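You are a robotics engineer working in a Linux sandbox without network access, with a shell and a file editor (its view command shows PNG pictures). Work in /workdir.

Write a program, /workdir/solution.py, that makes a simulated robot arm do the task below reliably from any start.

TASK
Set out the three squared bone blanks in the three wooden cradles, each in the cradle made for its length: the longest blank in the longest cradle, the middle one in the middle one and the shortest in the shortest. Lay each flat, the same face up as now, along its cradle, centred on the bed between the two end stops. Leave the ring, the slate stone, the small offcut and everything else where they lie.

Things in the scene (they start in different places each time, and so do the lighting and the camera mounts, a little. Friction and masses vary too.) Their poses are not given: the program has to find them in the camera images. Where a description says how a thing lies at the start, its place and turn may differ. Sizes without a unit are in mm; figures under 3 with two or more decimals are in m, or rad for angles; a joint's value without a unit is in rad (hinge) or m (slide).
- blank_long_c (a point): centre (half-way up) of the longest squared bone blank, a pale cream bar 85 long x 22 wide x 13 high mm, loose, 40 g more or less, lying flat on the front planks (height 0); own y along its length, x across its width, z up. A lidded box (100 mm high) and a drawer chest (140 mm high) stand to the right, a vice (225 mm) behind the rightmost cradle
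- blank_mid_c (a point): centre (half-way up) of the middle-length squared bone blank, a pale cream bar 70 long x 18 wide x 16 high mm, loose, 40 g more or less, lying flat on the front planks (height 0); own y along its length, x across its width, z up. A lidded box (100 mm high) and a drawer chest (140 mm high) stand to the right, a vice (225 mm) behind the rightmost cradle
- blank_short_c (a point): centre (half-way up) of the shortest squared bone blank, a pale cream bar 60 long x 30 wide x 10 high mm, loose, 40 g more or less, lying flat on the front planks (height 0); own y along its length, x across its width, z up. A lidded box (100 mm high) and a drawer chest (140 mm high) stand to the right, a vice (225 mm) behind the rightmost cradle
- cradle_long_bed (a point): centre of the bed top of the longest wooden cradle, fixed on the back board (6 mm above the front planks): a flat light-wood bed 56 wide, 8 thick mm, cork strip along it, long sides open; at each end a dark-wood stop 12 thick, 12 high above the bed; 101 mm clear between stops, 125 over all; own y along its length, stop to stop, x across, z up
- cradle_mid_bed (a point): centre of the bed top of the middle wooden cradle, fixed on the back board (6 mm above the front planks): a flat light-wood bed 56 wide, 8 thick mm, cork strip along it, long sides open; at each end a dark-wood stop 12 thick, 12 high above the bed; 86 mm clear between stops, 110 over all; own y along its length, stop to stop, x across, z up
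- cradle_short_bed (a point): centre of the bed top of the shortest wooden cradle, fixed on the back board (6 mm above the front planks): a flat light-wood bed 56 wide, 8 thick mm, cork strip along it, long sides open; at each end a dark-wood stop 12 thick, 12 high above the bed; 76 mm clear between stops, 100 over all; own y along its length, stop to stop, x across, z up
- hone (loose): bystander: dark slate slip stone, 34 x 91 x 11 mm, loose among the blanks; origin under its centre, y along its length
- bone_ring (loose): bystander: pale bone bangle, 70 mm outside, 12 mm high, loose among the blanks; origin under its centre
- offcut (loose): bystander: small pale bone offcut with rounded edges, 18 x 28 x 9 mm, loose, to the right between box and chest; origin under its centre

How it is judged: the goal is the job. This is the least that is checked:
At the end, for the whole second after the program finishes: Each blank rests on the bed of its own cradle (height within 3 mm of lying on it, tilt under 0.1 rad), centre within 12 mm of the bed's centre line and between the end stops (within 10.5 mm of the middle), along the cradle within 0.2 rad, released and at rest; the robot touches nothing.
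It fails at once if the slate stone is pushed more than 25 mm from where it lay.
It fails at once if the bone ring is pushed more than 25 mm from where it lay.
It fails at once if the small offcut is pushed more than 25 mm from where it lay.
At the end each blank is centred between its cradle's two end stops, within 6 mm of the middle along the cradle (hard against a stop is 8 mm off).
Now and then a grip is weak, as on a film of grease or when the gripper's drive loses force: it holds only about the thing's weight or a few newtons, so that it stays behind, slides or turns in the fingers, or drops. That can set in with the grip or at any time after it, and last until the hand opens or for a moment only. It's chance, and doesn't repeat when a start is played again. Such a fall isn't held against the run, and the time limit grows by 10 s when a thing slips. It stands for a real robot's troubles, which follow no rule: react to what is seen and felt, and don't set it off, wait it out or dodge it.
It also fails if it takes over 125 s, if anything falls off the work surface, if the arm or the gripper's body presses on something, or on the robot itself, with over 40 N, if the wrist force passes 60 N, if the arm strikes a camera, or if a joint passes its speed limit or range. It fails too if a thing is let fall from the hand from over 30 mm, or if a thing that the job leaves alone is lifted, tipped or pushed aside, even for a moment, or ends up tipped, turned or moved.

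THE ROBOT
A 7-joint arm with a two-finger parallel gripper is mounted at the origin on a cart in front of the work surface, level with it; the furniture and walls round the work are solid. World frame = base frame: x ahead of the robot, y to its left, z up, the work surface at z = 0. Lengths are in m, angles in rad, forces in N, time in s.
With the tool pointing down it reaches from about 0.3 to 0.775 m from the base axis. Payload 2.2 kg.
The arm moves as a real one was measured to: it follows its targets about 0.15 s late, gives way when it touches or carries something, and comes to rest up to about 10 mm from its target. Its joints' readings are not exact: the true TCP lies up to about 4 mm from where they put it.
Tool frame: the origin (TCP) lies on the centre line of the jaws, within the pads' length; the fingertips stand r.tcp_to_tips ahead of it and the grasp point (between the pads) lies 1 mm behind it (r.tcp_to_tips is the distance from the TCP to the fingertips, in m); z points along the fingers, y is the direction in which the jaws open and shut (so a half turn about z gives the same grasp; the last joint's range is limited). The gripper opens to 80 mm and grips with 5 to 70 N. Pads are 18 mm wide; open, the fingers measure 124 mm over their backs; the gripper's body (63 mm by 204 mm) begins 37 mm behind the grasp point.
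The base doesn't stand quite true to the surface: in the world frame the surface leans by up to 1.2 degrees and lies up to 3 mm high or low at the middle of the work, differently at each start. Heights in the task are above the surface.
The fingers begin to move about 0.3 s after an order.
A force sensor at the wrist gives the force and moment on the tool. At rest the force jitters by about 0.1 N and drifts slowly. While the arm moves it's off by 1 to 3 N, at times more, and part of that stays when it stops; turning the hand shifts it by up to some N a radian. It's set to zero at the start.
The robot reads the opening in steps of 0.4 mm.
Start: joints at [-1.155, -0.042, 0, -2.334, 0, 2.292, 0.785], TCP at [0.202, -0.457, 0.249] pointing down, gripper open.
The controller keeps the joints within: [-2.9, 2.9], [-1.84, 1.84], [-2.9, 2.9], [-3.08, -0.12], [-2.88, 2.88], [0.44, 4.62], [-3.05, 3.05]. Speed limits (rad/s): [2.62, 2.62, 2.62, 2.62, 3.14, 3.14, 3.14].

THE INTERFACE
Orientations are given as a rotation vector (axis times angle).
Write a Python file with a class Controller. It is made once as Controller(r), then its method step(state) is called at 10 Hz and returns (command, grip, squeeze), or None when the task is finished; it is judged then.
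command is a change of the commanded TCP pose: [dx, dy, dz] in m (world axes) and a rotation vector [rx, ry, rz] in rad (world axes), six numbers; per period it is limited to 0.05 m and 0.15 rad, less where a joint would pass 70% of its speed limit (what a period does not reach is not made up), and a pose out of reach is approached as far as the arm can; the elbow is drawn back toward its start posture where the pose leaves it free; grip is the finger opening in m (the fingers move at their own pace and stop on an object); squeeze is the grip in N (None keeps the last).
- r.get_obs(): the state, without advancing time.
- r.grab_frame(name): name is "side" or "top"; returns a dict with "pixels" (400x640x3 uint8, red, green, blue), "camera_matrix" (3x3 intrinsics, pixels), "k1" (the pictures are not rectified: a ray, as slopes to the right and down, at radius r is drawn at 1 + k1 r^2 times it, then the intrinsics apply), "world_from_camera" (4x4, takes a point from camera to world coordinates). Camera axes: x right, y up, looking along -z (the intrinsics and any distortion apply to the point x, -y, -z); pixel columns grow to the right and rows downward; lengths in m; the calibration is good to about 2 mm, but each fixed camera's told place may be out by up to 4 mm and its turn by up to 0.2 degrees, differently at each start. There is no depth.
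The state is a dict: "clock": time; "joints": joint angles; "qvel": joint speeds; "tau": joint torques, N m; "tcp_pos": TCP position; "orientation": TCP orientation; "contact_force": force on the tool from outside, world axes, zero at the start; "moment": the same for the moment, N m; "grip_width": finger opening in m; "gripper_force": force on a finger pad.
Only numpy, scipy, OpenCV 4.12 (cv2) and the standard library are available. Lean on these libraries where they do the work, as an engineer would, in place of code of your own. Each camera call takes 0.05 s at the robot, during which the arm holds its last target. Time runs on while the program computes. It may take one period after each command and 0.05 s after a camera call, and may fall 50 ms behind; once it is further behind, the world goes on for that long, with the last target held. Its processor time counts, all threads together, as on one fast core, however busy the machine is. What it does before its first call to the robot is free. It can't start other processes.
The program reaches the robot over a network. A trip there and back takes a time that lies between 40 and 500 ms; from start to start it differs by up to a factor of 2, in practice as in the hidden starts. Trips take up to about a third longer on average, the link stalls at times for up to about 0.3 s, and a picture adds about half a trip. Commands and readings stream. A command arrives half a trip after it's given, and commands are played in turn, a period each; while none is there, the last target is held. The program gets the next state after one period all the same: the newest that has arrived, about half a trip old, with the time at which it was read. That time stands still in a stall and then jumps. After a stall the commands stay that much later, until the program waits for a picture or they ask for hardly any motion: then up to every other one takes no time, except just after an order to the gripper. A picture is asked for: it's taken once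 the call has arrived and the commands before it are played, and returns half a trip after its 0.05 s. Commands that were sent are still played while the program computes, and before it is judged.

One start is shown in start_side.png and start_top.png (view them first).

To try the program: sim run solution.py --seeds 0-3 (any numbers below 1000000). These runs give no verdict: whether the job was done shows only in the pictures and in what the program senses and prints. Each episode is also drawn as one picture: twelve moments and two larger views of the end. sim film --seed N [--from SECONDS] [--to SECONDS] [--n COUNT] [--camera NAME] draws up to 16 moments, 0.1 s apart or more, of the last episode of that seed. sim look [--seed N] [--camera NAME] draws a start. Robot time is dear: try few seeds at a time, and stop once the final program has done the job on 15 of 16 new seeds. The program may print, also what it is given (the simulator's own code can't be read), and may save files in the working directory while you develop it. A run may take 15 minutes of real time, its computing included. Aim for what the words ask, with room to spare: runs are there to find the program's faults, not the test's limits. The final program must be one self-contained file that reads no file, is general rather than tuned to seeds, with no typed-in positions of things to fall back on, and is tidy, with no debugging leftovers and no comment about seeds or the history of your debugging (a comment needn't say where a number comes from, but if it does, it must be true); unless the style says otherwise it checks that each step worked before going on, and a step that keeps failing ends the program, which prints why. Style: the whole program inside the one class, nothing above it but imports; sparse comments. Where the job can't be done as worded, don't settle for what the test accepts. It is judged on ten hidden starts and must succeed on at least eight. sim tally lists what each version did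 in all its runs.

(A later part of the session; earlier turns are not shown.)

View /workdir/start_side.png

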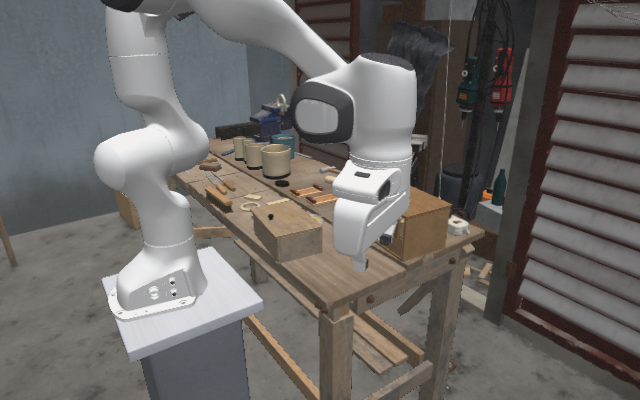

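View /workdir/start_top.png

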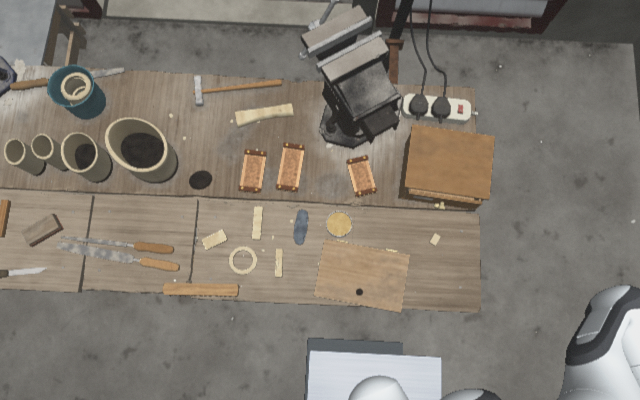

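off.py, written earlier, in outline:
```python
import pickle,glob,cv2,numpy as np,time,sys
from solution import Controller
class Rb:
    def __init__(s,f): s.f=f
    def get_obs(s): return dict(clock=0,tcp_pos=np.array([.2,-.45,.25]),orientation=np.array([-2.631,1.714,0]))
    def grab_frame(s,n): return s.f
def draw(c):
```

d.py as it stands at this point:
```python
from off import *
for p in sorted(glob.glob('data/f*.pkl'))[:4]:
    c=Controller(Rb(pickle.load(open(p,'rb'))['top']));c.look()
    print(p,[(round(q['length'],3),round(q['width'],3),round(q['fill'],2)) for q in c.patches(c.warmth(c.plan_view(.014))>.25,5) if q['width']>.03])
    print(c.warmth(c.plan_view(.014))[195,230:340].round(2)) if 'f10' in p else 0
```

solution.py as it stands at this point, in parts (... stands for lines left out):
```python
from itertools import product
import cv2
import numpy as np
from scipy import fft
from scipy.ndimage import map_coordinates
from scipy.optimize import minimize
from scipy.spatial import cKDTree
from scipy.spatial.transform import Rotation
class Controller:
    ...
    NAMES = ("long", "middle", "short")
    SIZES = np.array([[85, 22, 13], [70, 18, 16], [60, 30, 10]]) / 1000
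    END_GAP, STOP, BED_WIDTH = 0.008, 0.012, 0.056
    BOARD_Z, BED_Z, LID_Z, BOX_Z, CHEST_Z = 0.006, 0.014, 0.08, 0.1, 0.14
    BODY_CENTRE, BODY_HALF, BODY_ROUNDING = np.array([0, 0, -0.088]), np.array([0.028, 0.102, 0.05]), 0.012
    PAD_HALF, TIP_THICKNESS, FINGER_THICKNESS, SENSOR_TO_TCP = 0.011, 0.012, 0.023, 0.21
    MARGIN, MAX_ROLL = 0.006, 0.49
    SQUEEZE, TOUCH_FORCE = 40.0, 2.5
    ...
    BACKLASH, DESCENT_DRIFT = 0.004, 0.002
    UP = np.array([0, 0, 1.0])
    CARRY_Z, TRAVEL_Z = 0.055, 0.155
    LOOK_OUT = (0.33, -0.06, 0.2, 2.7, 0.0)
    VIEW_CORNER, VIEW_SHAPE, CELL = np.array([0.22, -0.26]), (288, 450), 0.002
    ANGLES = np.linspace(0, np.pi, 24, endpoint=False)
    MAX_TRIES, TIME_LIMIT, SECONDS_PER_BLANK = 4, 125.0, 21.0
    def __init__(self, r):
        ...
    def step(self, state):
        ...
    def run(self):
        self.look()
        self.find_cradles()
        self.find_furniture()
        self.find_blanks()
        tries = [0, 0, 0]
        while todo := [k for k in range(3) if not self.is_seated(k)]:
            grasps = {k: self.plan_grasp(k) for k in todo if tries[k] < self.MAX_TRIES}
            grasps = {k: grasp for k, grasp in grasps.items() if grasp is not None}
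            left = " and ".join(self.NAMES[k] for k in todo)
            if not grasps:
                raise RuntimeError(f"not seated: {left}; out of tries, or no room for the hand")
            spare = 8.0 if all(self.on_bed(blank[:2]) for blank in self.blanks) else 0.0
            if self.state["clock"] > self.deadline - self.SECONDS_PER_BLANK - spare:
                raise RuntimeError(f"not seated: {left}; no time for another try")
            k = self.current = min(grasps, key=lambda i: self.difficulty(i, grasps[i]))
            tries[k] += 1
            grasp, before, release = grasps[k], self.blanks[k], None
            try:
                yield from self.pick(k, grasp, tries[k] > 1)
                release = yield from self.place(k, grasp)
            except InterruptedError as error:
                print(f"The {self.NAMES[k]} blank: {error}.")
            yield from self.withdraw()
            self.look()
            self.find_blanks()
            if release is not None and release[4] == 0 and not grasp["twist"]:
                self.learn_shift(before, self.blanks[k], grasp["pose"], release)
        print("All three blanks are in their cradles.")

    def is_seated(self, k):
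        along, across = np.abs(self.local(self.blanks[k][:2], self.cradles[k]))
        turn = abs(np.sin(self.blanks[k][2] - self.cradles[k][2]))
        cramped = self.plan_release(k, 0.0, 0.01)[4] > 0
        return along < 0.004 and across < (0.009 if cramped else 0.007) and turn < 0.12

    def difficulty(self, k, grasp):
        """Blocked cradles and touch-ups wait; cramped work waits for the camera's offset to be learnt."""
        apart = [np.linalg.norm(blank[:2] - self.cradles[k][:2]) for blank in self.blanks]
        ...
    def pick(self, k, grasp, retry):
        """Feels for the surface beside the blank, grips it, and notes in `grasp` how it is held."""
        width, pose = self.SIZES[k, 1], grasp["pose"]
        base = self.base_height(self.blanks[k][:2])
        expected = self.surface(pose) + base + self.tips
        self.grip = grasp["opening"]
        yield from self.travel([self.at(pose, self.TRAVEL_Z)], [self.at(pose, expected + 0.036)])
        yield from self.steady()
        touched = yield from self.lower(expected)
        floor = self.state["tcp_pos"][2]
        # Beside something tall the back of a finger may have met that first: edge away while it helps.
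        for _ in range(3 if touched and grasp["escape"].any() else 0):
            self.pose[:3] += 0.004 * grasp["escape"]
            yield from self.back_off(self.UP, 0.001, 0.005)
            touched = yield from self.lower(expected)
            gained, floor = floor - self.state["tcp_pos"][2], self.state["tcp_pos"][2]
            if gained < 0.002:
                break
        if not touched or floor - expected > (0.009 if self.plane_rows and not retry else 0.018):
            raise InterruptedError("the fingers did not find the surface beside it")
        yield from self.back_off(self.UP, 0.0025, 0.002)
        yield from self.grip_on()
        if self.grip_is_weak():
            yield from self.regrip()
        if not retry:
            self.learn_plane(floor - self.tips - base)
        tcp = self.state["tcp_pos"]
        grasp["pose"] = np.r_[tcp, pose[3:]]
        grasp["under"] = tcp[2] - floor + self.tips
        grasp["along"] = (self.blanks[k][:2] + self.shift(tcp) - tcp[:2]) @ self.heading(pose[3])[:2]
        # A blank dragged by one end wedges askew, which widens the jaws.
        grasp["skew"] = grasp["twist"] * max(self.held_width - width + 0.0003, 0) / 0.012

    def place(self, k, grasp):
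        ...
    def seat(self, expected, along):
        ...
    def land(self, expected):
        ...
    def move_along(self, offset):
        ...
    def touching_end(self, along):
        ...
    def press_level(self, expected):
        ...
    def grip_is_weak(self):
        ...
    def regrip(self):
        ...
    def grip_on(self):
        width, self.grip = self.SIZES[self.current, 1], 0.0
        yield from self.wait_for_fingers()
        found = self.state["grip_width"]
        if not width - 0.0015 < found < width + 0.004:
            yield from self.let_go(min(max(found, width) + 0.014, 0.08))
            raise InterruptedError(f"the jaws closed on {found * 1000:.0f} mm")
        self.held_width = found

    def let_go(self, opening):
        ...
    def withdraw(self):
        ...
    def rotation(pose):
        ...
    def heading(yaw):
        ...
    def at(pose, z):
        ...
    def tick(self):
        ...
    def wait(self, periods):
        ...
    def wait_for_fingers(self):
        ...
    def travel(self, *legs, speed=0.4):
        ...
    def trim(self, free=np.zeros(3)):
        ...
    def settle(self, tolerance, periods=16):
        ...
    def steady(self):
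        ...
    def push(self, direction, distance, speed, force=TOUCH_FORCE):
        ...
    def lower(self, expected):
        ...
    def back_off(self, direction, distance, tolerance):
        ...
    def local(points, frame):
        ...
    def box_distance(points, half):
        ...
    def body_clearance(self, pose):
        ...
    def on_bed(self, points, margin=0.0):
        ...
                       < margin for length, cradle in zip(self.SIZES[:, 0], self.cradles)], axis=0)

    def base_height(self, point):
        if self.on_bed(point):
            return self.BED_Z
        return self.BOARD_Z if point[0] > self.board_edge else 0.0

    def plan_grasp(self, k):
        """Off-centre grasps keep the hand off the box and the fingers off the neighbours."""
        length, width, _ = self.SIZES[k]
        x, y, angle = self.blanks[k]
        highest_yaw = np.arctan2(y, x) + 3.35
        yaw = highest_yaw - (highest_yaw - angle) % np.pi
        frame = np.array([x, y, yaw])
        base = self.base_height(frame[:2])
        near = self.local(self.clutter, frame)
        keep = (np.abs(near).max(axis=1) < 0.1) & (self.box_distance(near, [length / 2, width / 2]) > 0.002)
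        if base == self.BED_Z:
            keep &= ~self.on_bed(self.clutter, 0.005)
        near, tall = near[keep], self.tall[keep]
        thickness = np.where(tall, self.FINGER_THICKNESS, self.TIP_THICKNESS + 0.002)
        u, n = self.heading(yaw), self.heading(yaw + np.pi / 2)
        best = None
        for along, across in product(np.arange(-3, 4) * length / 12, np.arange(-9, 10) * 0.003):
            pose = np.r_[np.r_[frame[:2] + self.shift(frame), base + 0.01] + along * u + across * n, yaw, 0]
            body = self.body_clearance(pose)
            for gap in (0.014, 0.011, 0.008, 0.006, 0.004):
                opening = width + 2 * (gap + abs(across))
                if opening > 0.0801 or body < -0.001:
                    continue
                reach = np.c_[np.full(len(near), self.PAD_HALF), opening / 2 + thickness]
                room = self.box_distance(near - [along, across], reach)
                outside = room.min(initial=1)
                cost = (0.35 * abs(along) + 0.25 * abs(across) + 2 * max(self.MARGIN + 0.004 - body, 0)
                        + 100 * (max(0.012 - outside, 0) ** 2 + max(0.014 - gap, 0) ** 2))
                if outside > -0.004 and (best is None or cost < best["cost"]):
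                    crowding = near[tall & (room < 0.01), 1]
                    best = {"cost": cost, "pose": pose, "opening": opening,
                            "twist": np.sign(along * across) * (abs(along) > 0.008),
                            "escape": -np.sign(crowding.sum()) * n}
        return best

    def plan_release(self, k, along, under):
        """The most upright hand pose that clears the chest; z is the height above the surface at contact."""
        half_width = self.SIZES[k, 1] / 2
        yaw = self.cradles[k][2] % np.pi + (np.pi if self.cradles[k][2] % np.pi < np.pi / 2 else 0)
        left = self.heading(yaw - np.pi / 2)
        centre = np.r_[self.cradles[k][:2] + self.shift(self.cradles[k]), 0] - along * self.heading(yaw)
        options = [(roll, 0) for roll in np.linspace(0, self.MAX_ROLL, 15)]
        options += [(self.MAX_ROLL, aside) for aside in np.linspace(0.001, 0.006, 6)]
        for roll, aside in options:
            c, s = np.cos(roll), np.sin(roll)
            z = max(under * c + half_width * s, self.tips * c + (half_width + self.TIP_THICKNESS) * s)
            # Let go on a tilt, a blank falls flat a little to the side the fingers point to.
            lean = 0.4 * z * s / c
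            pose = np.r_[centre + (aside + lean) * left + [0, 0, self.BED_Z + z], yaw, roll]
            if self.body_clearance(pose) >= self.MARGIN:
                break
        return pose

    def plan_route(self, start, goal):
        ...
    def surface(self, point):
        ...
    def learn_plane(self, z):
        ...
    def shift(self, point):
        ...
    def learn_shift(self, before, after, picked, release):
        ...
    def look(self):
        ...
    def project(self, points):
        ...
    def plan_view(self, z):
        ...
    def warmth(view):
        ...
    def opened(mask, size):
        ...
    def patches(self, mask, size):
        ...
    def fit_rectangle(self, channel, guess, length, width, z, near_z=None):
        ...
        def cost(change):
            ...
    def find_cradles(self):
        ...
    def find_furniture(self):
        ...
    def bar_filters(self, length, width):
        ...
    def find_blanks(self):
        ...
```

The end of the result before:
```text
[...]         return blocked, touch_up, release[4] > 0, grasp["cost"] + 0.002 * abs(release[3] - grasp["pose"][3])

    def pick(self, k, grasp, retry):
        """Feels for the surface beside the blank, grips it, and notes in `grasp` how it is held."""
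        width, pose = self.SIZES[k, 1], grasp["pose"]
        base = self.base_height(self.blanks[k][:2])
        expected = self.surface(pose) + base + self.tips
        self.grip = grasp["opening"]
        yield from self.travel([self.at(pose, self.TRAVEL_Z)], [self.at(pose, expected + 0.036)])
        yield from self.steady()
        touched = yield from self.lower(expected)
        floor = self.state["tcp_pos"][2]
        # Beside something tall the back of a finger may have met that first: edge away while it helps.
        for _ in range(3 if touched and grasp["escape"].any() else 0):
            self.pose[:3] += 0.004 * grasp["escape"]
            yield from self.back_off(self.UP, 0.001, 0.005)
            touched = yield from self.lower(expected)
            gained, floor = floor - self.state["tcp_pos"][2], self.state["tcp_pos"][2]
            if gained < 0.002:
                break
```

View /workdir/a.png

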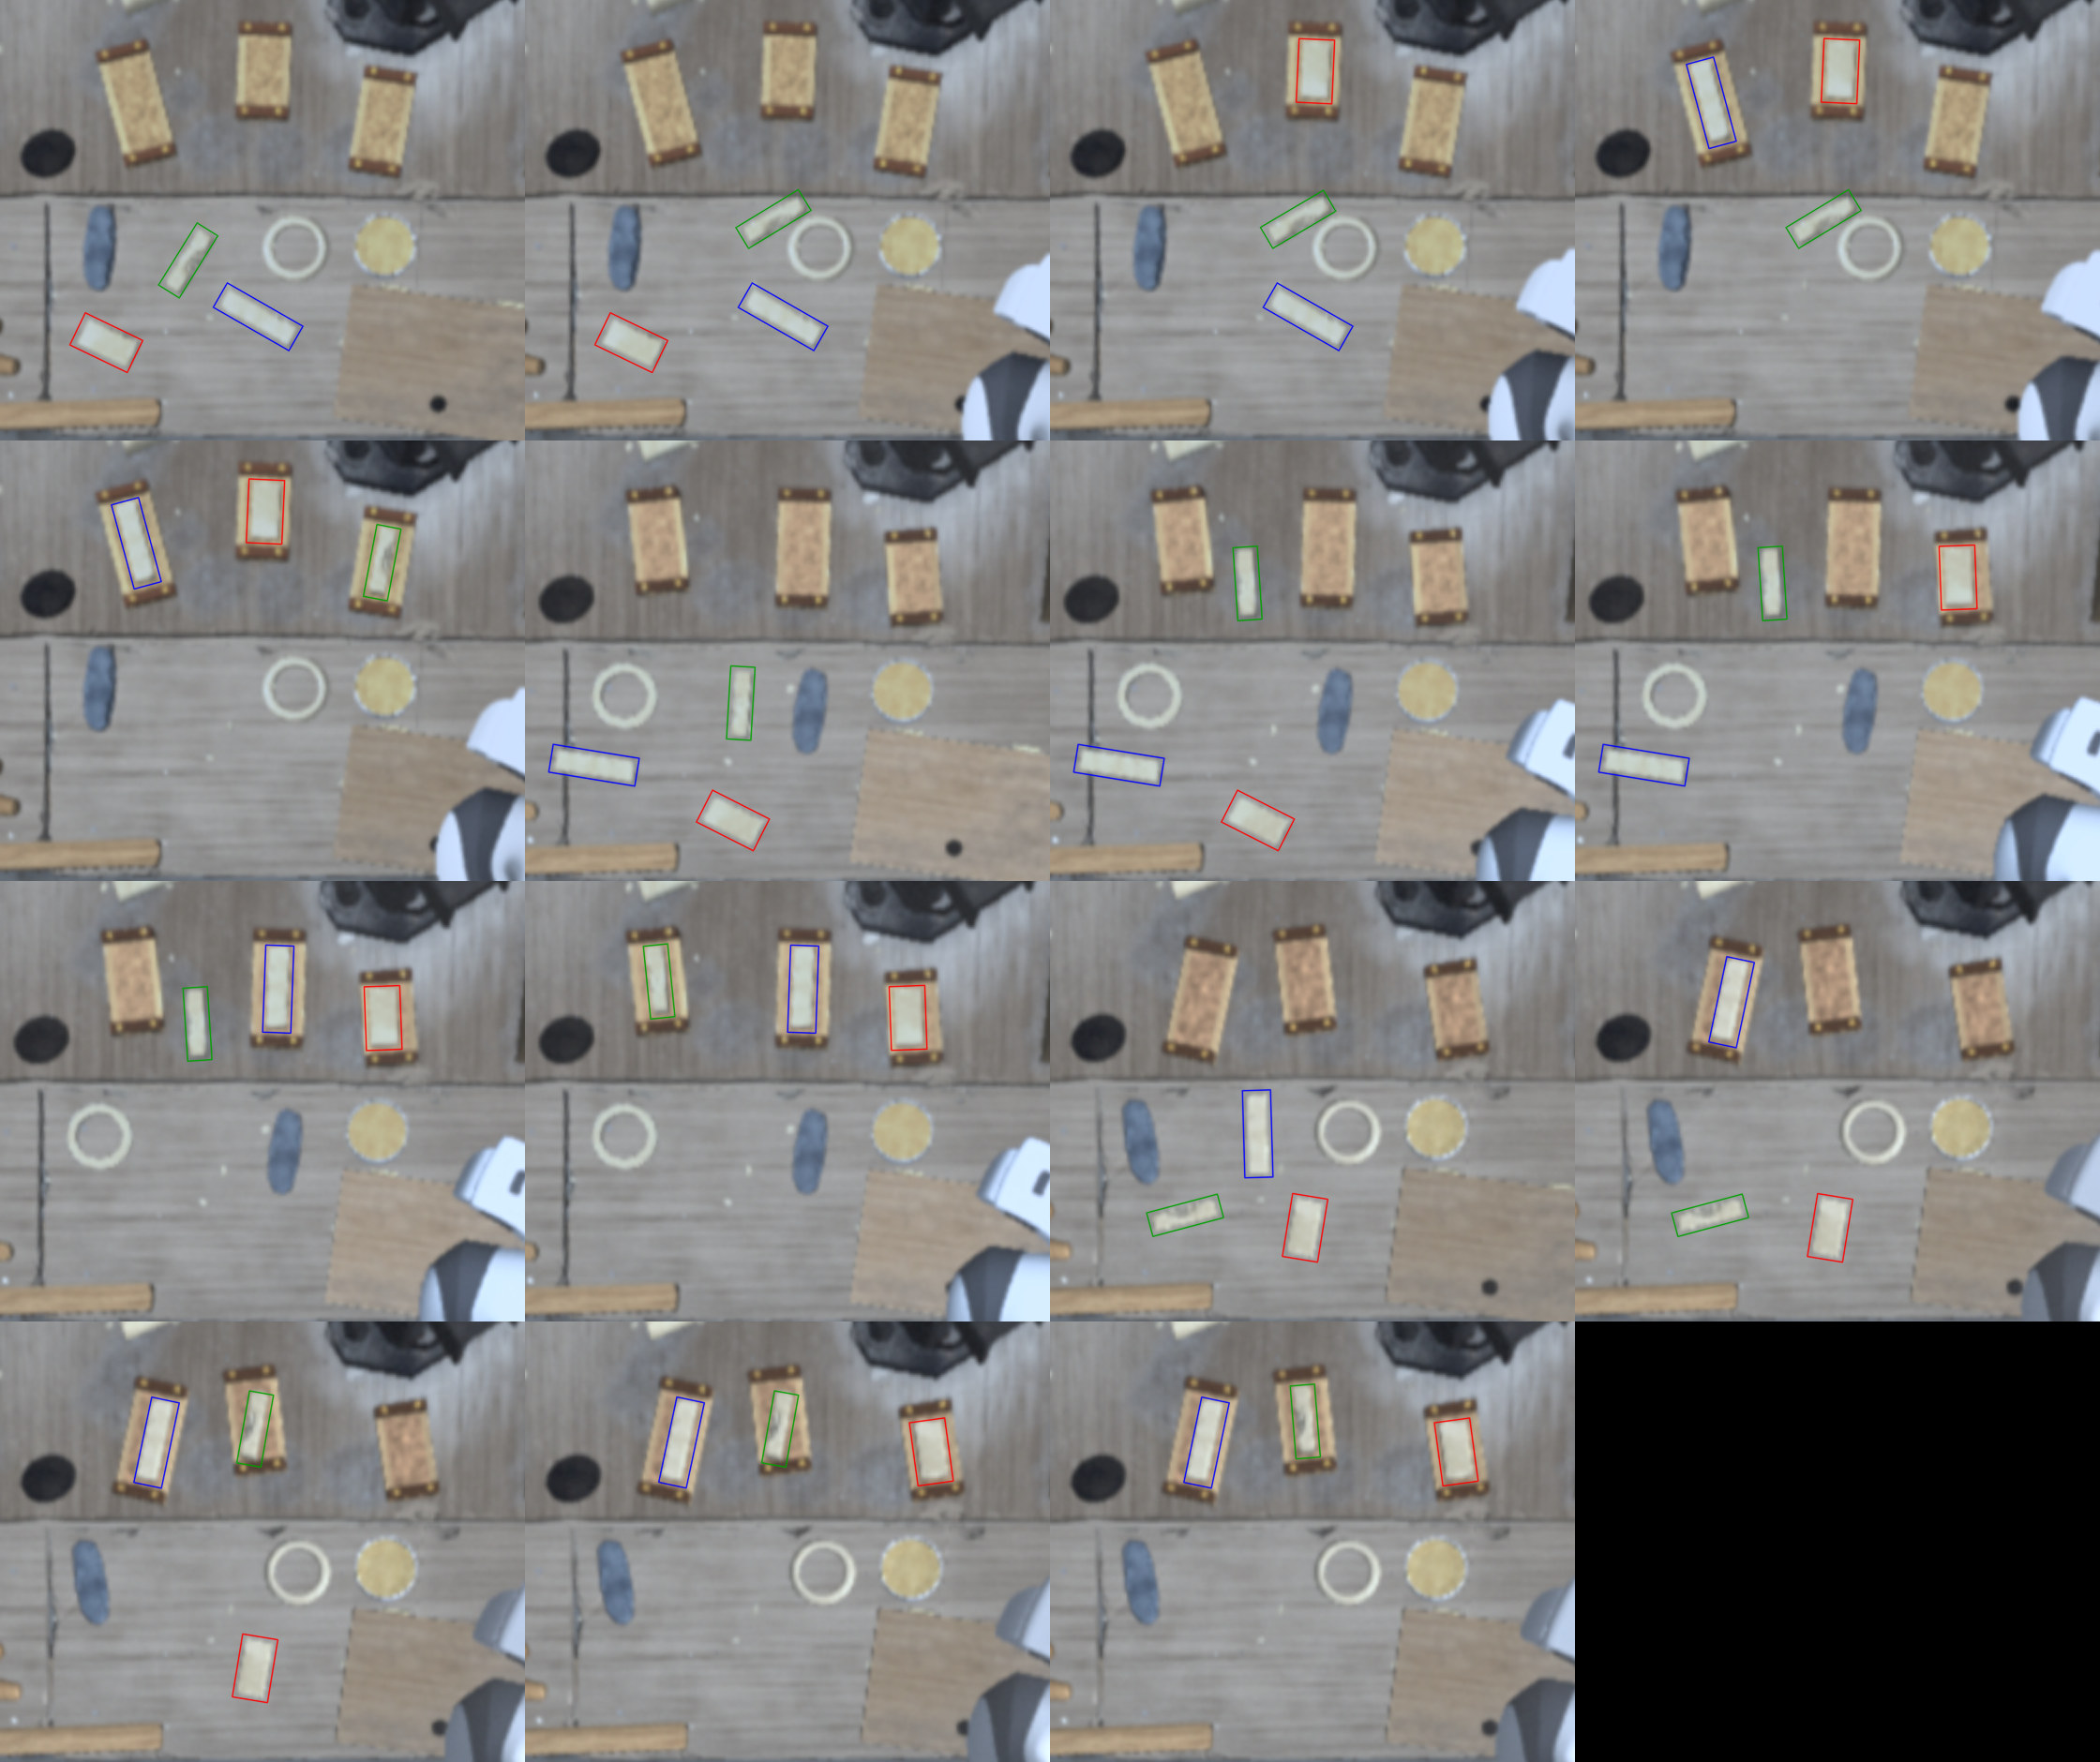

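```bash
cd /workdir; sed -i 's/np.arange(-3, 4) \* length \/ 12/np.arange(-4, 5) * length \/ 12/' solution.py; cat > mc.py <<'E'
from off import *
fs=[pickle.load(open(p,'rb'))['top'] for p in sorted(glob.glob('data/f*.pkl'))]+[pickle.load(open(p,'rb'))[1][0] for p in glob.glob('logs/r*.pkl')]
seen=set();P=[]
c=Controller(Rb(fs[0]))
for f in fs:
    t=round(f['world_from_camera'][0,3],5)
    if t in seen: continue
    seen.add(t); c.r.f=f; c.look();c.find_cradles();c.find_furniture();c.find_blanks()
    P+=[(*b,k) for k,b in enumerate(c.blanks)]
    v=c.plan_view(.012); w=c.warmth(v)
    P+=[(*q['pose'],3) for q in c.patches((w<-.25)&(c.cells[...,0]<.5)&(c.cells[...,0]>.29)&(c.cells[...,1]>.15),5) if q['length']>.06]
    P+=[(*q['pose'],4) for q in c.patches((v[...,1]>1.2)&(c.cells[...,0]<.51)&(c.cells[...,1]>.15),3) if q['width']>.06]
P=np.array(P);print(len(seen));Q=P[P[:,1]<.26];print(Q[Q[:,0].argsort()]);print(P.min(0),P.max(0))
c.clutter=c.clutter[:0];c.tall=c.tall[:0]
for k in (0,2):
  print(k)
  for x in (.45,.43,.41,.39,.37,.35):
    row=[]
    for y in (.26,.24,.22,.2,.19):
        n=0
        for a in np.linspace(0,np.pi,12,endpoint=False):
            c.blanks[k]=np.array([x,y,a]); g=c.plan_grasp(k); n+= g is None or c.body_clearance(g['pose'])<.003
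        row.append(int(n))
    print(x,row)
E
python3 mc.py
```

```text
19
[[ 0.322  0.251  0.266  3.   ]
 [ 0.333  0.222  0.266  3.   ]
 [ 0.337  0.241  3.142  3.   ]
 [ 0.341  0.249  3.142  3.   ]
 [ 0.343  0.255  1.293  1.   ]
 [ 0.355  0.237 -0.162  2.   ]
 [ 0.356  0.242 -1.417  1.   ]
 [ 0.357  0.247  0.785  4.   ]
 [ 0.358  0.244  1.571  4.   ]
 [ 0.358  0.231 -0.572  2.   ]
 [ 0.375  0.237  0.537  0.   ]
 [ 0.387  0.234  1.05   0.   ]
 [ 0.411  0.201  0.209  1.   ]
 [ 0.42   0.233  1.446  4.   ]
 [ 0.423  0.206  1.571  4.   ]
 [ 0.434  0.218  1.325  0.   ]
 [ 0.436  0.205  3.142  3.   ]
 [ 0.436  0.211 -1.029  1.   ]
 [ 0.442  0.202  0.809  2.   ]
 [ 0.445  0.185  0.278  3.   ]
 [ 0.45   0.226 -0.238  2.   ]
 [ 0.452  0.195  0.111  0.   ]
 [ 0.453  0.202 -1.492  2.   ]
 [ 0.456  0.197  0.983  4.   ]
 [ 0.457  0.201  3.142  3.   ]
 [ 0.458  0.188  1.571  4.   ]
 [ 0.459  0.207 -0.285  0.   ]
 [ 0.46   0.19   2.356  4.   ]
 [ 0.461  0.196  0.785  4.   ]
 [ 0.463  0.204  1.058  1.   ]
 [ 0.469  0.205 -0.287  1.   ]]
[ 0.319  0.185 -1.566  0.   ] [0.476 0.508 3.142 4.   ]
0
0.45 [0, 0, 0, 1, 2]
0.43 [0, 0, 0, 2, 3]
0.41 [0, 0, 2, 3, 4]
0.39 [0, 0, 2, 5, 5]
0.37 [0, 0, 2, 6, 6]
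0.35 [0, 0, 2, 6, 8]
2
0.45 [0, 0, 0, 1, 2]
0.43 [0, 0, 0, 3, 3]
0.41 [0, 0, 2, 4, 6]
0.39 [0, 0, 2, 6, 7]
0.37 [0, 0, 2, 6, 8]
0.35 [0, 0, 4, 8, 8]
```

```bash
cd /workdir; python3 - <<'E'
exec(open('ed.py').read())
blk("    def plan_grasp","    def plan_release",'''    def plan_grasp(self, k):
        """A square grasp, or an angled one where that fits much better; None if there is no room."""
        grasps = [self.search_grasp(k, 0.0)]
        if grasps[0] is None or grasps[0]["cost"] > 0.02:
            grasps += [self.search_grasp(k, turn) for turn in (-0.3, 0.3)]
        return min(filter(None, grasps), key=lambda grasp: grasp["cost"], default=None)

    def search_grasp(self, k, turn):
        """Off-centre grasps keep the hand off the box and the fingers off the neighbours."""
        length, width, _ = self.SIZES[k]
        blank = self.blanks[k]
        highest_yaw = np.arctan2(blank[1], blank[0]) + 3.35  # within the last joint's range
        axis = highest_yaw - (highest_yaw - blank[2]) % np.pi
        base = self.base_height(blank[:2])
        keep = np.linalg.norm(self.clutter - blank[:2], axis=1) < 0.11
        keep &= self.box_distance(self.local(self.clutter, blank), [length / 2, width / 2]) > 0.002
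        if base == self.BED_Z:
            keep &= ~self.on_bed(self.clutter, 0.005)
        others, tall = self.clutter[keep], self.tall[keep]
        thickness = np.where(tall, self.FINGER_THICKNESS, self.TIP_THICKNESS + 0.002)
        span = width + 2 * self.PAD_HALF * abs(turn)
        u, n = self.heading(axis), self.heading(axis + turn + np.pi / 2)
        best = None
        for along, across in product(np.arange(-4, 5) * length / 12, [0.0] if turn else np.arange(-9, 10) * 0.003):
            point = blank[:2] + along * u[:2] + across * n[:2]
            pose = np.r_[point + self.shift(blank), base + 0.01, axis + turn, 0]
            body = self.body_clearance(pose)
            near = self.local(others, np.r_[point, axis + turn])
            for gap in (0.014, 0.011, 0.008, 0.006, 0.004):
                opening = span + 2 * (gap + abs(across))
                if opening > 0.0801 or body < -0.001:
                    continue
                room = self.box_distance(near, np.c_[np.full(len(near), self.PAD_HALF), opening / 2 + thickness])
                outside = room.min(initial=1)
                cost = (0.35 * abs(along) + 0.25 * abs(across) + 0.055 * abs(turn)
                        + 2 * max(self.MARGIN + 0.004 - body, 0)
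                        + 100 * (max(0.012 - outside, 0) ** 2 + max(0.014 - gap, 0) ** 2))
                if outside > -0.004 and (best is None or cost < best["cost"]):
                    best = {"cost": cost, "pose": pose, "opening": opening,
                            "twist": np.sign(-turn or along * across * (abs(along) > 0.008)),
                            "escape": -np.sign(near[tall & (room < 0.01), 1].sum()) * n}
        return best

''')
rep("< found < width + 0.004","< found < width + 0.006")
rep("# A blank dragged by one end wedges askew, which widens the jaws.","# Dragged by one end or taken at an angle, a blank wedges askew, which widens the jaws.")
save()
E
python3 mc.py | tail -14; cat solution.py tail.py > turn.py; cat >> turn.py <<'E'
_D=Controller
class Controller(_D):
    def plan_grasp(s,k):
        return s.search_grasp(k,(.3,-.3,.3)[k]) if s.blanks[k][0]<.5 else super().plan_grasp(k)
E
sed -i 's/^VERB=False/VERB=True/' turn.py; sim run turn.py --seeds 22 | grep -v drawn
```

```text
0
0.45 [0, 0, 0, 0, 1]
0.43 [0, 0, 0, 1, 2]
0.41 [0, 0, 1, 2, 3]
0.39 [0, 0, 2, 4, 4]
0.37 [0, 0, 2, 5, 5]
0.35 [0, 0, 2, 5, 6]
2
0.45 [0, 0, 0, 0, 1]
0.43 [0, 0, 0, 2, 2]
0.41 [0, 0, 1, 3, 4]
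0.39 [0, 0, 2, 4, 5]
0.37 [0, 0, 2, 5, 6]
0.35 [0, 0, 4, 6, 6]
seed 22: ran (74.18 s, 0.71 s of it while the program computed)
  peaks (forces smoothed over 0.04 s; joint_speed as a share of its limit): {'wrist_N': 11.95, 'joint_speed': 0.53}
  printed:
    0.0 look [[-141.5, 103.3, 4.2], [-227.1, 116.2, -4.1], [-256.3, 31.1, -22.3]] shift [0. 0. 0. 0.] lag 6
    12.0 1 cost 16.5 open 53 along 0.3 under 8.4 width 18.1 twist 1 skew 2.1 esc 0
    27.4 look [[-141.5, 103.3, 4.2], [1.5, -2.8, 0.7], [-256.3, 31.1, -22.2]] shift [0. 0. 0. 0.] lag 5
    35.1 0 cost 16.5 open 57 along 0.8 under 9.7 width 24.9 twist -1 skew -15.5 esc 0
    49.2 look [[0.8, -2.0, 0.9], [1.4, -2.8, 0.7], [-256.3, 31.1, -22.2]] shift [0. 0. 0. 0.] lag 5
    58.1 2 cost 20.4 open 59 along 0.3 under 9.3 width 32.5 twist -1 skew -13.4 esc 0
    72.3 look [[0.7, -2.0, 1.0], [1.4, -2.8, 0.7], [1.1, -3.9, -0.1]] shift [0. 0. 0. 0.] lag 5
    All three blanks are in their cradles.
    END 72.3 [[0.7, -2.0, 1.0], [1.4, -2.8, 0.7], [1.1, -3.9, -0.1]] shift [0. 0. 0. 0.] plane [ 0.  -3.8 -2.3] lag 5 weak 0 q7 -2.50 maxroll 0.00
    tag 0.2471
1 run
```

```bash
cd /workdir; python3 - <<'E'
exec(open('ed.py').read())
rep('''        print("All three blanks are in their cradles.")
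''','''        print("All three blanks are in their cradles. Off centre (along mm, across mm, turn deg):")
        for k, name in enumerate(self.NAMES):
            along, across, turn = self.misfit(k)
            print(f"  {name}: {along * 1000:.1f}, {across * 1000:.1f}, {np.degrees(turn):.1f}")
''')
rep('''    def is_seated(self, k):
        along, across = np.abs(self.local(self.blanks[k][:2], self.cradles[k]))
        turn = abs(np.sin(self.blanks[k][2] - self.cradles[k][2]))
''','''    def misfit(self, k):
        turn = np.arctan(np.tan(self.blanks[k][2] - self.cradles[k][2]))
        return np.abs(np.r_[self.local(self.blanks[k][:2], self.cradles[k]), turn])

    def is_seated(self, k):
        along, across, turn = self.misfit(k)
''')
rep('''            along, across, turn = self.misfit(k)
            print(f"  {name}: {along * 1000:.1f}, {across * 1000:.1f}, {np.degrees(turn):.1f}")
''','''            along, across, turn = self.misfit(k)
            print(f"  {name}: {along * 1000:.1f}, {across * 1000:.1f}, {np.degrees(turn):.1f}")
''')
save()
E
sed -n '140,$p' solution.py; awk 'length>120' solution.py
```

```text
            if gained < 0.002:
                break
        if not touched or floor - expected > (0.009 if self.plane_rows and not retry else 0.018):
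            raise InterruptedError("the fingers did not find the surface beside it")
        yield from self.back_off(self.UP, 0.0025, 0.002)
        yield from self.grip_on()
        if self.grip_is_weak():
            yield from self.regrip()
        if not retry:
            self.learn_plane(floor - self.tips - base)
        tcp = self.state["tcp_pos"]
        grasp["pose"] = np.r_[tcp, pose[3:]]
        grasp["under"] = tcp[2] - floor + self.tips
        grasp["along"] = (self.blanks[k][:2] + self.shift(tcp) - tcp[:2]) @ self.heading(pose[3])[:2]
        # Dragged by one end or taken at an angle, a blank wedges askew, which widens the jaws.
        grasp["skew"] = grasp["twist"] * max(self.held_width - width + 0.0003, 0) / 0.012

    def place(self, k, grasp):
        goal = self.plan_release(k, grasp["along"], grasp["under"])
        along, tilted = self.heading(goal[3]), goal[4] > 0
        goal[3] -= grasp["skew"]
        goal[:3] -= self.DESCENT_DRIFT * along
        expected = self.surface(goal) + goal[2]
        lift = self.at(self.pose, max(self.surface(self.pose) + self.CARRY_Z, self.pose[2] + 0.03))
        yield from self.travel([lift], self.plan_route(lift, self.at(goal, expected + 0.03)), speed=0.25)
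        yield from self.steady()
        yield from self.seat(expected, along)
        if not tilted:
            yield from self.land(self.pose[2])
            self.pose[2] = self.state["tcp_pos"][2]
        release = np.r_[self.state["tcp_pos"], goal[3:]]
        yield from self.let_go(self.SIZES[k, 1] + (0.02 if tilted else 0.014))
        return release

    def seat(self, expected, along):
        """Feels for the bed, then for the near stop, and backs away from that by the end gap."""
        aim = self.pose[:2].copy()
        high = yield from self.land(expected)
        if 0.006 < high < 0.018:
            end = yield from self.touching_end(along)
            yield from self.move_along(-end * 0.007 * along[:2])
            before, high = high, (yield from self.land(expected))
            # Still as high: the blank has turned in the fingers, or the bed lies above where it was expected.
            if high > 0.006 and abs(high - before) < 0.005:
                yield from self.move_along(aim - self.pose[:2])
                high = yield from self.land(expected)
        if high > 0.006:
            yield from self.press_level(expected)
        elif self.grip_is_weak():
            yield from self.regrip()
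        elif self.pose[4] == 0:
            self.learn_plane(self.surface(self.pose) + high)
        for last_try in (False, True):
            yield from self.back_off(self.UP, 0.004 if self.pose[4] == 0 else 0.003, 0.003)
            start = self.pose[:2].copy()
            if (yield from self.push(along, 2 * self.END_GAP + 0.005, lambda: 0.012)):
                yield from self.back_off(-along, self.END_GAP, 0.0015)
                return
            # No stop was felt: the blank has slid or turned in the fingers.
            self.pose[:2] = start
            yield from self.settle(0.002)
            if not last_try:
                yield from self.land(expected)
                yield from self.regrip()

    def land(self, expected):
        """Lowers the blank until it touches; returns how far above `expected` that is."""
        if not (yield from self.lower(expected)):
            raise InterruptedError("it did not reach the bed")
        return self.state["tcp_pos"][2] - expected

    def move_along(self, offset):
        yield from self.back_off(self.UP, 0.004, 0.01)
        self.pose[:2] += offset
        yield from self.settle(0.003)

    def touching_end(self, along):
        """Tells from the moment which end of the blank rests on a stop."""
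        yield from self.wait(self.lag - 2)
        lever = self.rotation(self.pose).apply([0, 0, self.SENSOR_TO_TCP])
        force, moment = self.state["contact_force"] - self.rest_force, self.state["moment"] - self.rest_moment
        return np.sign((moment - np.cross(lever, force)) @ np.cross(along, self.UP))

    def press_level(self, expected):
        """Presses a blank that has turned in the fingers flat again, with the grip eased."""
        self.squeeze = 5.0
        yield from self.wait(4)
        yield from self.push(-self.UP, max(self.pose[2] - expected, 0) + 0.006, lambda: 0.02, 10.0)
        self.squeeze = self.SQUEEZE
        yield from self.regrip()

    def grip_is_weak(self):
        return self.state["gripper_force"] < 0.5 * self.SQUEEZE

    def regrip(self):
        """Lets the blank settle on what is under it between barely parted jaws, and grips afresh."""
        self.pose[2] = self.state["tcp_pos"][2]
        yield from self.let_go(self.held_width + 0.003)
        yield from self.grip_on()

    def grip_on(self):
        width, self.grip = self.SIZES[self.current, 1], 0.0
        yield from self.wait_for_fingers()
        found = self.state["grip_width"]
        if not width - 0.0015 < found < width + 0.006:
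            yield from self.let_go(min(max(found, width) + 0.014, 0.08))
            raise InterruptedError(f"the jaws closed on {found * 1000:.0f} mm")
        self.held_width = found

    def let_go(self, opening):
        self.held_width, self.grip = None, opening
        yield from self.wait_for_fingers()
        if self.state["grip_width"] < opening - 0.006:
            raise InterruptedError("the jaws did not open")

    def withdraw(self):
        self.squeeze = self.SQUEEZE
        if self.held_width is not None:
            opening, self.held_width = self.held_width + 0.014, None
            yield from self.lower(self.surface(self.pose) + self.BED_Z)
            yield from self.let_go(opening)
        clear = self.pose.copy()
        clear[:3] -= self.rotation(self.pose).apply([0, 0, 0.04])
        yield from self.travel([clear], [self.at(clear, self.TRAVEL_Z), np.array(self.LOOK_OUT)])
        yield from self.wait(3)

    # Motion

    @staticmethod
    def rotation(pose):
        return Rotation.from_euler("xz", [np.pi + pose[4], pose[3]])

    @staticmethod
    def heading(yaw):
        return np.array([np.cos(yaw), np.sin(yaw), 0.0])

    @staticmethod
    def at(pose, z):
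        return np.r_[pose[:2], z, pose[3:]]

    def tick(self):
        yield
        if self.held_width is not None and self.state["grip_width"] < self.held_width - 0.005:
            self.held_width = None
            self.deadline += 10
            raise InterruptedError("it slipped from the fingers")

    def wait(self, periods):
        while periods > 0:
            yield from self.tick()
            periods -= self.fresh

    def wait_for_fingers(self):
        yield from self.wait(self.lag + 1)
        for _ in range(15):
            before = self.state["grip_width"]
            yield from self.wait(1)
            now = self.state["grip_width"]
            there = abs(now - self.grip) < 0.002 or self.state["gripper_force"] > 2
            if there and abs(now - before) < 0.0006:
                return

    def travel(self, *legs, speed=0.4):
        """Follows each leg's waypoints with rounded corners; legs barely overlap."""
        points = [self.pose]
        for leg in legs:
            for goal in leg:
                start, change = points[-1], goal - points[-1]
                swing = np.arctan2(goal[1], goal[0]) - np.arctan2(start[1], start[0])
                seconds = max(np.linalg.norm(change[:3]) / speed, abs(change[2]) / (0.5 * speed),
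                              np.linalg.norm(change[3:]) / 1.3, abs(swing), abs(change[3] - swing) / 1.4, 0.1)
                points.extend(np.linspace(start, goal, int(np.ceil(seconds * 10)) + 1)[1:])
            points.extend([points[-1]] * 2)
        points = np.array([points[0]] * 3 + points + [points[-1]] * 2)
        self.last_direction, lags = np.zeros(3), []
        for i in range(len(points) - 4):
            self.pose = points[i:i + 5].mean(axis=0)
            yield from self.tick()
            recent = np.array(self.sent[:-15:-1])
            if self.fresh and len(recent) > 10 and np.linalg.norm(np.diff(recent[:9], axis=0), axis=1).min() > 0.008:
                lags.append(np.linalg.norm(recent - self.state["tcp_pos"], axis=1).argmin() + 2)
        if len(lags) > 3:
            self.lag = int(np.median(lags))

    def trim(self, free=np.zeros(3)):
        """Makes up for joint friction, except along the direction `free`."""
        if self.fresh:
            change = self.sent[-self.lag] - self.state["tcp_pos"] - self.bias
            change -= free * (change @ free)
            self.bias = np.clip(self.bias + 0.4 * change, -0.02, 0.02)

    def settle(self, tolerance, periods=16):
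        yield from self.wait(self.lag)
        for _ in range(periods):
            self.trim()
            still = np.abs(self.state["qvel"]).max() < 0.04
            if still and np.linalg.norm(self.pose[:3] - self.state["tcp_pos"]) < tolerance:
                return
            yield from self.tick()
        if np.linalg.norm(self.pose[:3] - self.state["tcp_pos"]) > 0.008:
            raise InterruptedError("the arm did not reach its target")

    def steady(self):
        """Settles in free air and takes the force readings there as zero."""
        yield from self.settle(0.003)
        self.rest_force, self.rest_moment = self.state["contact_force"], self.state["moment"]

    def push(self, direction, distance, speed, force=TOUCH_FORCE):
        """Moves until something resists; returns whether it did."""
        if direction @ self.last_direction < -0.5:
            self.bias += direction * self.BACKLASH
        gone, idle, felt = 0.0, 0, 0
        while idle < self.lag:
            if self.fresh:
                felt = felt + 1 if (self.rest_force - self.state["contact_force"]) @ direction > force else 0
                if felt == 2:
                    return True
                if gone >= distance:
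                    idle += 1
                elif not felt:
                    advance = 0.1 * speed()
                    self.pose[:3] += advance * direction
                    gone += advance
            self.trim(direction)
            yield from self.tick()
        return False

    def lower(self, expected):
        return (yield from self.push(-self.UP, self.pose[2] - expected + 0.022,
                                     lambda: 0.03 if self.pose[2] > expected + 0.01 else 0.014))

    def back_off(self, direction, distance, tolerance):
        """Leaves a contact by a measured distance."""
        self.pose[:3] += direction * ((self.state["tcp_pos"] - self.pose[:3]) @ direction + distance)
        self.bias += direction * self.BACKLASH
        self.last_direction = direction
        yield from self.settle(tolerance, 12)

    # Planning

    @staticmethod
    def local(points, frame):
        c, s = np.cos(frame[2]), np.sin(frame[2])
        return (points - frame[:2]) @ np.array([[c, -s], [s, c]])

    @staticmethod
    def box_distance(points, half):
        outside = np.abs(points) - half
        return np.linalg.norm(np.maximum(outside, 0), axis=-1) + np.minimum(outside.max(axis=-1), 0)

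    def body_clearance(self, pose):
        points = self.furniture + np.r_[self.shift(pose), 0] - pose[:3]
        points = self.rotation(pose).apply(points, inverse=True) - self.BODY_CENTRE
        return self.box_distance(points, self.BODY_HALF - self.BODY_ROUNDING).min() - self.BODY_ROUNDING

    def on_bed(self, points, margin=0.0):
        return np.any([self.box_distance(self.local(points, cradle), [length / 2 + self.END_GAP, self.BED_WIDTH / 2])
                       < margin for length, cradle in zip(self.SIZES[:, 0], self.cradles)], axis=0)

    def base_height(self, point):
        if self.on_bed(point):
            return self.BED_Z
        return self.BOARD_Z if point[0] > self.board_edge else 0.0

    def plan_grasp(self, k):
        """A square grasp, or an angled one where that fits much better; None if there is no room."""
        grasps = [self.search_grasp(k, 0.0)]
        if grasps[0] is None or grasps[0]["cost"] > 0.02:
            grasps += [self.search_grasp(k, turn) for turn in (-0.3, 0.3)]
        return min(filter(None, grasps), key=lambda grasp: grasp["cost"], default=None)

    def search_grasp(self, k, turn):
        """Off-centre grasps keep the hand off the box and the fingers off the neighbours."""
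        length, width, _ = self.SIZES[k]
        blank = self.blanks[k]
        highest_yaw = np.arctan2(blank[1], blank[0]) + 3.35  # within the last joint's range
        axis = highest_yaw - (highest_yaw - blank[2]) % np.pi
        base = self.base_height(blank[:2])
        keep = np.linalg.norm(self.clutter - blank[:2], axis=1) < 0.11
        keep &= self.box_distance(self.local(self.clutter, blank), [length / 2, width / 2]) > 0.002
        if base == self.BED_Z:
            keep &= ~self.on_bed(self.clutter, 0.005)
        others, tall = self.clutter[keep], self.tall[keep]
        thickness = np.where(tall, self.FINGER_THICKNESS, self.TIP_THICKNESS + 0.002)
        span = width + 2 * self.PAD_HALF * abs(turn)
        u, n = self.heading(axis), self.heading(axis + turn + np.pi / 2)
        best = None
        for along, across in product(np.arange(-4, 5) * length / 12, [0.0] if turn else np.arange(-9, 10) * 0.003):
            point = blank[:2] + along * u[:2] + across * n[:2]
            pose = np.r_[point + self.shift(blank), base + 0.01, axis + turn, 0]
            body = self.body_clearance(pose)
            near = self.local(others, np.r_[point, axis + turn])
            for gap in (0.014, 0.011, 0.008, 0.006, 0.004):
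                opening = span + 2 * (gap + abs(across))
                if opening > 0.0801 or body < -0.001:
                    continue
                room = self.box_distance(near, np.c_[np.full(len(near), self.PAD_HALF), opening / 2 + thickness])
                outside = room.min(initial=1)
                cost = (0.35 * abs(along) + 0.25 * abs(across) + 0.055 * abs(turn)
                        + 2 * max(self.MARGIN + 0.004 - body, 0)
                        + 100 * (max(0.012 - outside, 0) ** 2 + max(0.014 - gap, 0) ** 2))
                if outside > -0.004 and (best is None or cost < best["cost"]):
                    best = {"cost": cost, "pose": pose, "opening": opening,
                            "twist": np.sign(-turn or along * across * (abs(along) > 0.008)),
                            "escape": -np.sign(near[tall & (room < 0.01), 1].sum()) * n}
        return best

    def plan_release(self, k, along, under):
        """The most upright hand pose that clears the chest; z is the height above the surface at contact."""
        half_width = self.SIZES[k, 1] / 2
        yaw = self.cradles[k][2] % np.pi + (np.pi if self.cradles[k][2] % np.pi < np.pi / 2 else 0)
        left = self.heading(yaw - np.pi / 2)
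        centre = np.r_[self.cradles[k][:2] + self.shift(self.cradles[k]), 0] - along * self.heading(yaw)
        options = [(roll, 0) for roll in np.linspace(0, self.MAX_ROLL, 15)]
        options += [(self.MAX_ROLL, aside) for aside in np.linspace(0.001, 0.006, 6)]
        for roll, aside in options:
            c, s = np.cos(roll), np.sin(roll)
            z = max(under * c + half_width * s, self.tips * c + (half_width + self.TIP_THICKNESS) * s)
            # Let go on a tilt, a blank falls flat a little to the side the fingers point to.
            lean = 0.4 * z * s / c
            pose = np.r_[centre + (aside + lean) * left + [0, 0, self.BED_Z + z], yaw, roll]
            if self.body_clearance(pose) >= self.MARGIN:
                break
        return pose

    def plan_route(self, start, goal):
        """Two straight stretches clear of the furniture, and over as few things as possible."""
        clutter, furniture = cKDTree(self.clutter), cKDTree(self.furniture[:, :2])
        best = None
        for dx, dy, turned in product((-0.04, 0, 0.04, 0.08), (-0.08, -0.04, 0, 0.04, 0.08), (0.3, 1.0)):
            via = np.r_[(start[:3] + goal[:3]) / 2 + [dx, dy, 0], start[3] + turned * (goal[3] - start[3]), 0]
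            via[0] = min(via[0], goal[0])
            path = np.vstack([np.linspace(start, via, 7)[1:], np.linspace(via, goal, 7)[1:]])
            room = np.minimum([self.body_clearance(p) for p in path], furniture.query(path[:, :2])[0] - 0.05)
            length = np.linalg.norm(via[:2] - start[:2]) + np.linalg.norm(goal[:2] - via[:2])
            over = np.mean(clutter.query(path[:, :2])[0] < 0.025)
            cost = length * (1 + 2 * over) + 30 * np.maximum(0.02 - room, 0).sum()
            if best is None or cost < best[0]:
                best = cost, via
        return [best[1], goal]

    # Calibration

    def surface(self, point):
        return self.plane @ [1, point[0] - 0.48, point[1] - 0.22]

    def learn_plane(self, z):
        x, y = self.state["tcp_pos"][:2]
        self.plane_rows.append([1, x - 0.48, y - 0.22, z])
        rows = np.vstack([self.plane_rows, np.c_[np.diag([0.25, 0.08, 0.08]), np.zeros(3)]])
        self.plane = np.linalg.lstsq(rows[:, :3], rows[:, 3], rcond=None)[0]

    def shift(self, point):
        """The offset from camera to arm coordinates, on the front planks or on the back board."""
        return self.shifts[int(point[0] > self.board_edge)]

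    def learn_shift(self, before, after, picked, release):
        """Fits both offsets, kept small and alike, to where a blank was seen to land."""
        carried = np.outer(self.heading(release[3])[:2], self.heading(picked[3])[:2])
        miss = after[:2] - release[:2] - carried @ (before[:2] - picked[:2])
        if before[0] < self.board_edge and np.abs(miss).max() < 0.014:
            self.shift_rows.extend(np.c_[carried, -np.eye(2), miss])
            prior = np.vstack([0.2 * np.eye(4), 0.5 * np.c_[np.eye(2), -np.eye(2)]])
            rows = np.vstack([self.shift_rows, np.c_[prior, np.zeros(6)]])
            self.shifts = np.linalg.lstsq(rows[:, :4], rows[:, 4], rcond=None)[0].reshape(2, 2)

    # Vision

    def look(self):
        self.frame = self.r.grab_frame("top")
        self.image = cv2.GaussianBlur(self.frame["pixels"].astype(np.float32), (0, 0), 0.6) + 1
        self.image /= np.median(self.plan_view(0.0)[35:140, 200:].reshape(-1, 3), axis=0)

    def project(self, points):
        pose, matrix = self.frame["world_from_camera"], self.frame["camera_matrix"]
        seen = (points - pose[:3, 3]) @ pose[:3, :3]
        slopes = seen[..., :2] / seen[..., 2:] * [-1, 1]
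        slopes *= 1 + self.frame["k1"] * (slopes ** 2).sum(axis=-1, keepdims=True)
        return slopes * matrix.diagonal()[:2] + matrix[:2, 2]

    def plan_view(self, z):
        """The picture on the level plane at height z; rows run along x and columns along y."""
        pixels = self.project(np.dstack([self.cells, np.full(self.VIEW_SHAPE, z)]))
        return cv2.remap(self.image, pixels.astype(np.float32), None, cv2.INTER_LINEAR,
                         borderMode=cv2.BORDER_REPLICATE)

    @staticmethod
    def warmth(view):
        return np.log(view[..., 0] / view[..., 2])

    @staticmethod
    def opened(mask, size):
        disc = cv2.getStructuringElement(cv2.MORPH_ELLIPSE, (size, size))
        return cv2.morphologyEx(mask.astype(np.uint8), cv2.MORPH_OPEN, disc)

    def patches(self, mask, size):
        """Each patch's pose, length, width, fill and corners."""
        found = []
        for contour in cv2.findContours(self.opened(mask, size), cv2.RETR_EXTERNAL, cv2.CHAIN_APPROX_NONE)[0]:
            cells = np.ascontiguousarray(contour[:, 0, ::-1])
            centre, (a, b), angle = rectangle = cv2.minAreaRect(cells)
            found.append({"pose": np.r_[self.VIEW_CORNER + self.CELL * np.array(centre),
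                                        np.radians(angle + (90 if a < b else 0))],
                          "length": (max(a, b) + 0.5) * self.CELL, "width": (min(a, b) + 0.5) * self.CELL,
                          "fill": cv2.contourArea(contour) / max(a * b, 1),
                          "corners": self.VIEW_CORNER + self.CELL * cv2.boxPoints(rectangle)})
        return found

    def fit_rectangle(self, channel, guess, length, width, z, near_z=None):
        """Fits a bright rectangle's edges; `near_z` is the height of the end facing the robot."""
        t = np.linspace(-0.4, 0.4, 12)[:, None]
        normals = np.repeat([[-1, 0], [1, 0], [0, 1], [0, -1]], len(t), axis=0)
        edges = (normals / 2 + np.tile(t, (4, 1)) * normals[:, ::-1]) * [length, width]
        probes = np.stack([edges - 0.002 * normals, edges + 0.002 * normals])
        heights = np.broadcast_to(np.where(normals[:, :1] < 0, near_z or z, z), (2, len(edges), 1))
        guess = np.r_[guess[:2], (guess[2] + np.pi / 2) % np.pi - np.pi / 2]
        scale = np.array([0.001, 0.001, 0.02])

        def cost(change):
            x, y, angle = guess + change * scale
            pixels = self.project(np.dstack([self.local(probes, np.array([0, 0, -angle])) + [x, y], heights]))
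            inside, outside = map_coordinates(channel, [pixels[..., 1], pixels[..., 0]], order=1)
            return np.mean(outside - inside)

        fit = minimize(cost, np.zeros(3), method="Nelder-Mead",
                       options={"initial_simplex": np.vstack([np.zeros(3), 1.5 * np.eye(3)]), "xatol": 0.1})
        return guess + fit.x * scale

    def find_cradles(self):
        warmth = self.warmth(self.plan_view(self.BED_Z))
        for level in (0.19, 0.15, 0.23, 0.12, 0.28):
            found = [p for p in self.patches(warmth > level, 5)
                     if 0.048 < p["width"] < 0.068 and 0.09 < p["length"] < 0.14 and p["fill"] > 0.75]
            if len(found) == 3:
                break
        else:
            raise RuntimeError("the three cradles are not in view")
        found.sort(key=lambda p: -p["length"])
        self.cradles = [self.fit_rectangle(self.image[..., 0], p["pose"], size[0] + 2 * self.END_GAP,
                                           self.BED_WIDTH, self.BED_Z, self.BED_Z + self.STOP)
                        for p, size in zip(found, self.SIZES)]
        self.board_edge = min(p["corners"][:, 0].min() for p in found) - 0.015

    def find_furniture(self):
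        """Points on the box's and the chest's walls next to the work, found from their tops."""
        front = self.cells[..., 0] < self.board_edge - 0.03
        lid = (self.warmth(self.plan_view(self.LID_Z)) > 0.06) & front
        view = self.plan_view(self.CHEST_Z)
        chest = (self.warmth(view) > 0.25) & ~front & (self.cells[..., 1] < min(c[1] for c in self.cradles) - 0.04)
        chest &= view[..., 1] > 0.7 * np.median(view[chest, 1])
        self.furniture = np.empty((0, 3))
        for name, mask, height in (("box", lid, self.BOX_Z), ("chest", chest, self.CHEST_Z)):
            top = max(self.patches(mask, 13), key=lambda p: p["width"], default=None)
            if top is None or top["width"] < 0.09:
                raise RuntimeError(f"the {name} is not in view")
            corners = top["corners"]
            walls = np.linspace(corners, np.roll(corners, 1, axis=0), 30).reshape(-1, 2)
            walls = walls[walls[:, 1] > walls[:, 1].max() - 0.07]
            self.furniture = np.vstack([self.furniture] + [np.c_[walls, np.full(len(walls), z)]
                                                           for z in np.arange(height, 0.04, -0.008)])

    def bar_filters(self, length, width):
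        """The spectra, angle by angle, of a filter for a pale bar on a darker ground."""
        cells = self.cells - self.cells[self.VIEW_SHAPE[0] // 2, self.VIEW_SHAPE[1] // 2]
        kernels = []
        for angle in self.ANGLES:
            points = self.local(cells, np.array([0, 0, angle]))
            distance = self.box_distance(points, [length / 2, width / 2])
            inside, rim = distance < -0.001, (distance > 0.001) & (distance < 0.006)
            ends = rim & (np.abs(points[..., 1]) < width / 2)
            kernels.append(fft.ifftshift(inside / inside.sum() - 0.7 * rim / rim.sum() - 0.3 * ends / ends.sum()))
        return fft.rfft2(np.float32(kernels))

    def find_blanks(self):
        view = self.plan_view(0.014)
        warmth = self.warmth(view)
        paleness = np.clip((view[..., 1:].min(axis=-1) - 1.02) / 0.16, 0, 1) * np.clip((warmth + 0.16) / 0.05, 0, 1)
        spectrum, cells = fft.rfft2(np.float32(paleness)), self.cells
        in_reach = cells[..., 0] < max(c[0] for c in self.cradles) + 0.06
        matches = {k: fft.irfft2(spectrum * self.filters[k]) * in_reach for k in range(3)}
        self.blanks = [None] * 3
        distance = np.ones(self.VIEW_SHAPE)
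        while matches:
            k = max(matches, key=lambda i: matches[i].max())
            scores = matches.pop(k)
            turn, row, column = np.unravel_index(scores.argmax(), scores.shape)
            if scores.max() < 0.4:
                raise RuntimeError(f"the {self.NAMES[k]} blank is not in view")
            length, width, height = self.SIZES[k]
            guess = np.r_[cells[row, column], self.ANGLES[turn]]
            self.blanks[k] = self.fit_rectangle(self.image[..., 2], guess, length, width,
                                                self.base_height(guess[:2]) + height)
            distance = np.minimum(distance, self.box_distance(self.local(cells, self.blanks[k]),
                                                              [length / 2, width / 2]))
            for other in matches.values():
                other[:, distance < 0.003] = 0
        things = self.opened(((view[..., 1] > 1.2) | (np.abs(warmth) > 0.2)) & (distance > 0.003), 3)
        _, labels, stats, _ = cv2.connectedComponentsWithStats(things)
        things = (things > 0) & (stats[labels, cv2.CC_STAT_AREA] > 50) | (distance < 0)
        self.clutter = cells[things]
        # The wooden tools on the front planks stand taller than the bone and the slate.
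        self.tall = ((warmth > 0.2) & (cells[..., 0] < self.board_edge))[things]
```

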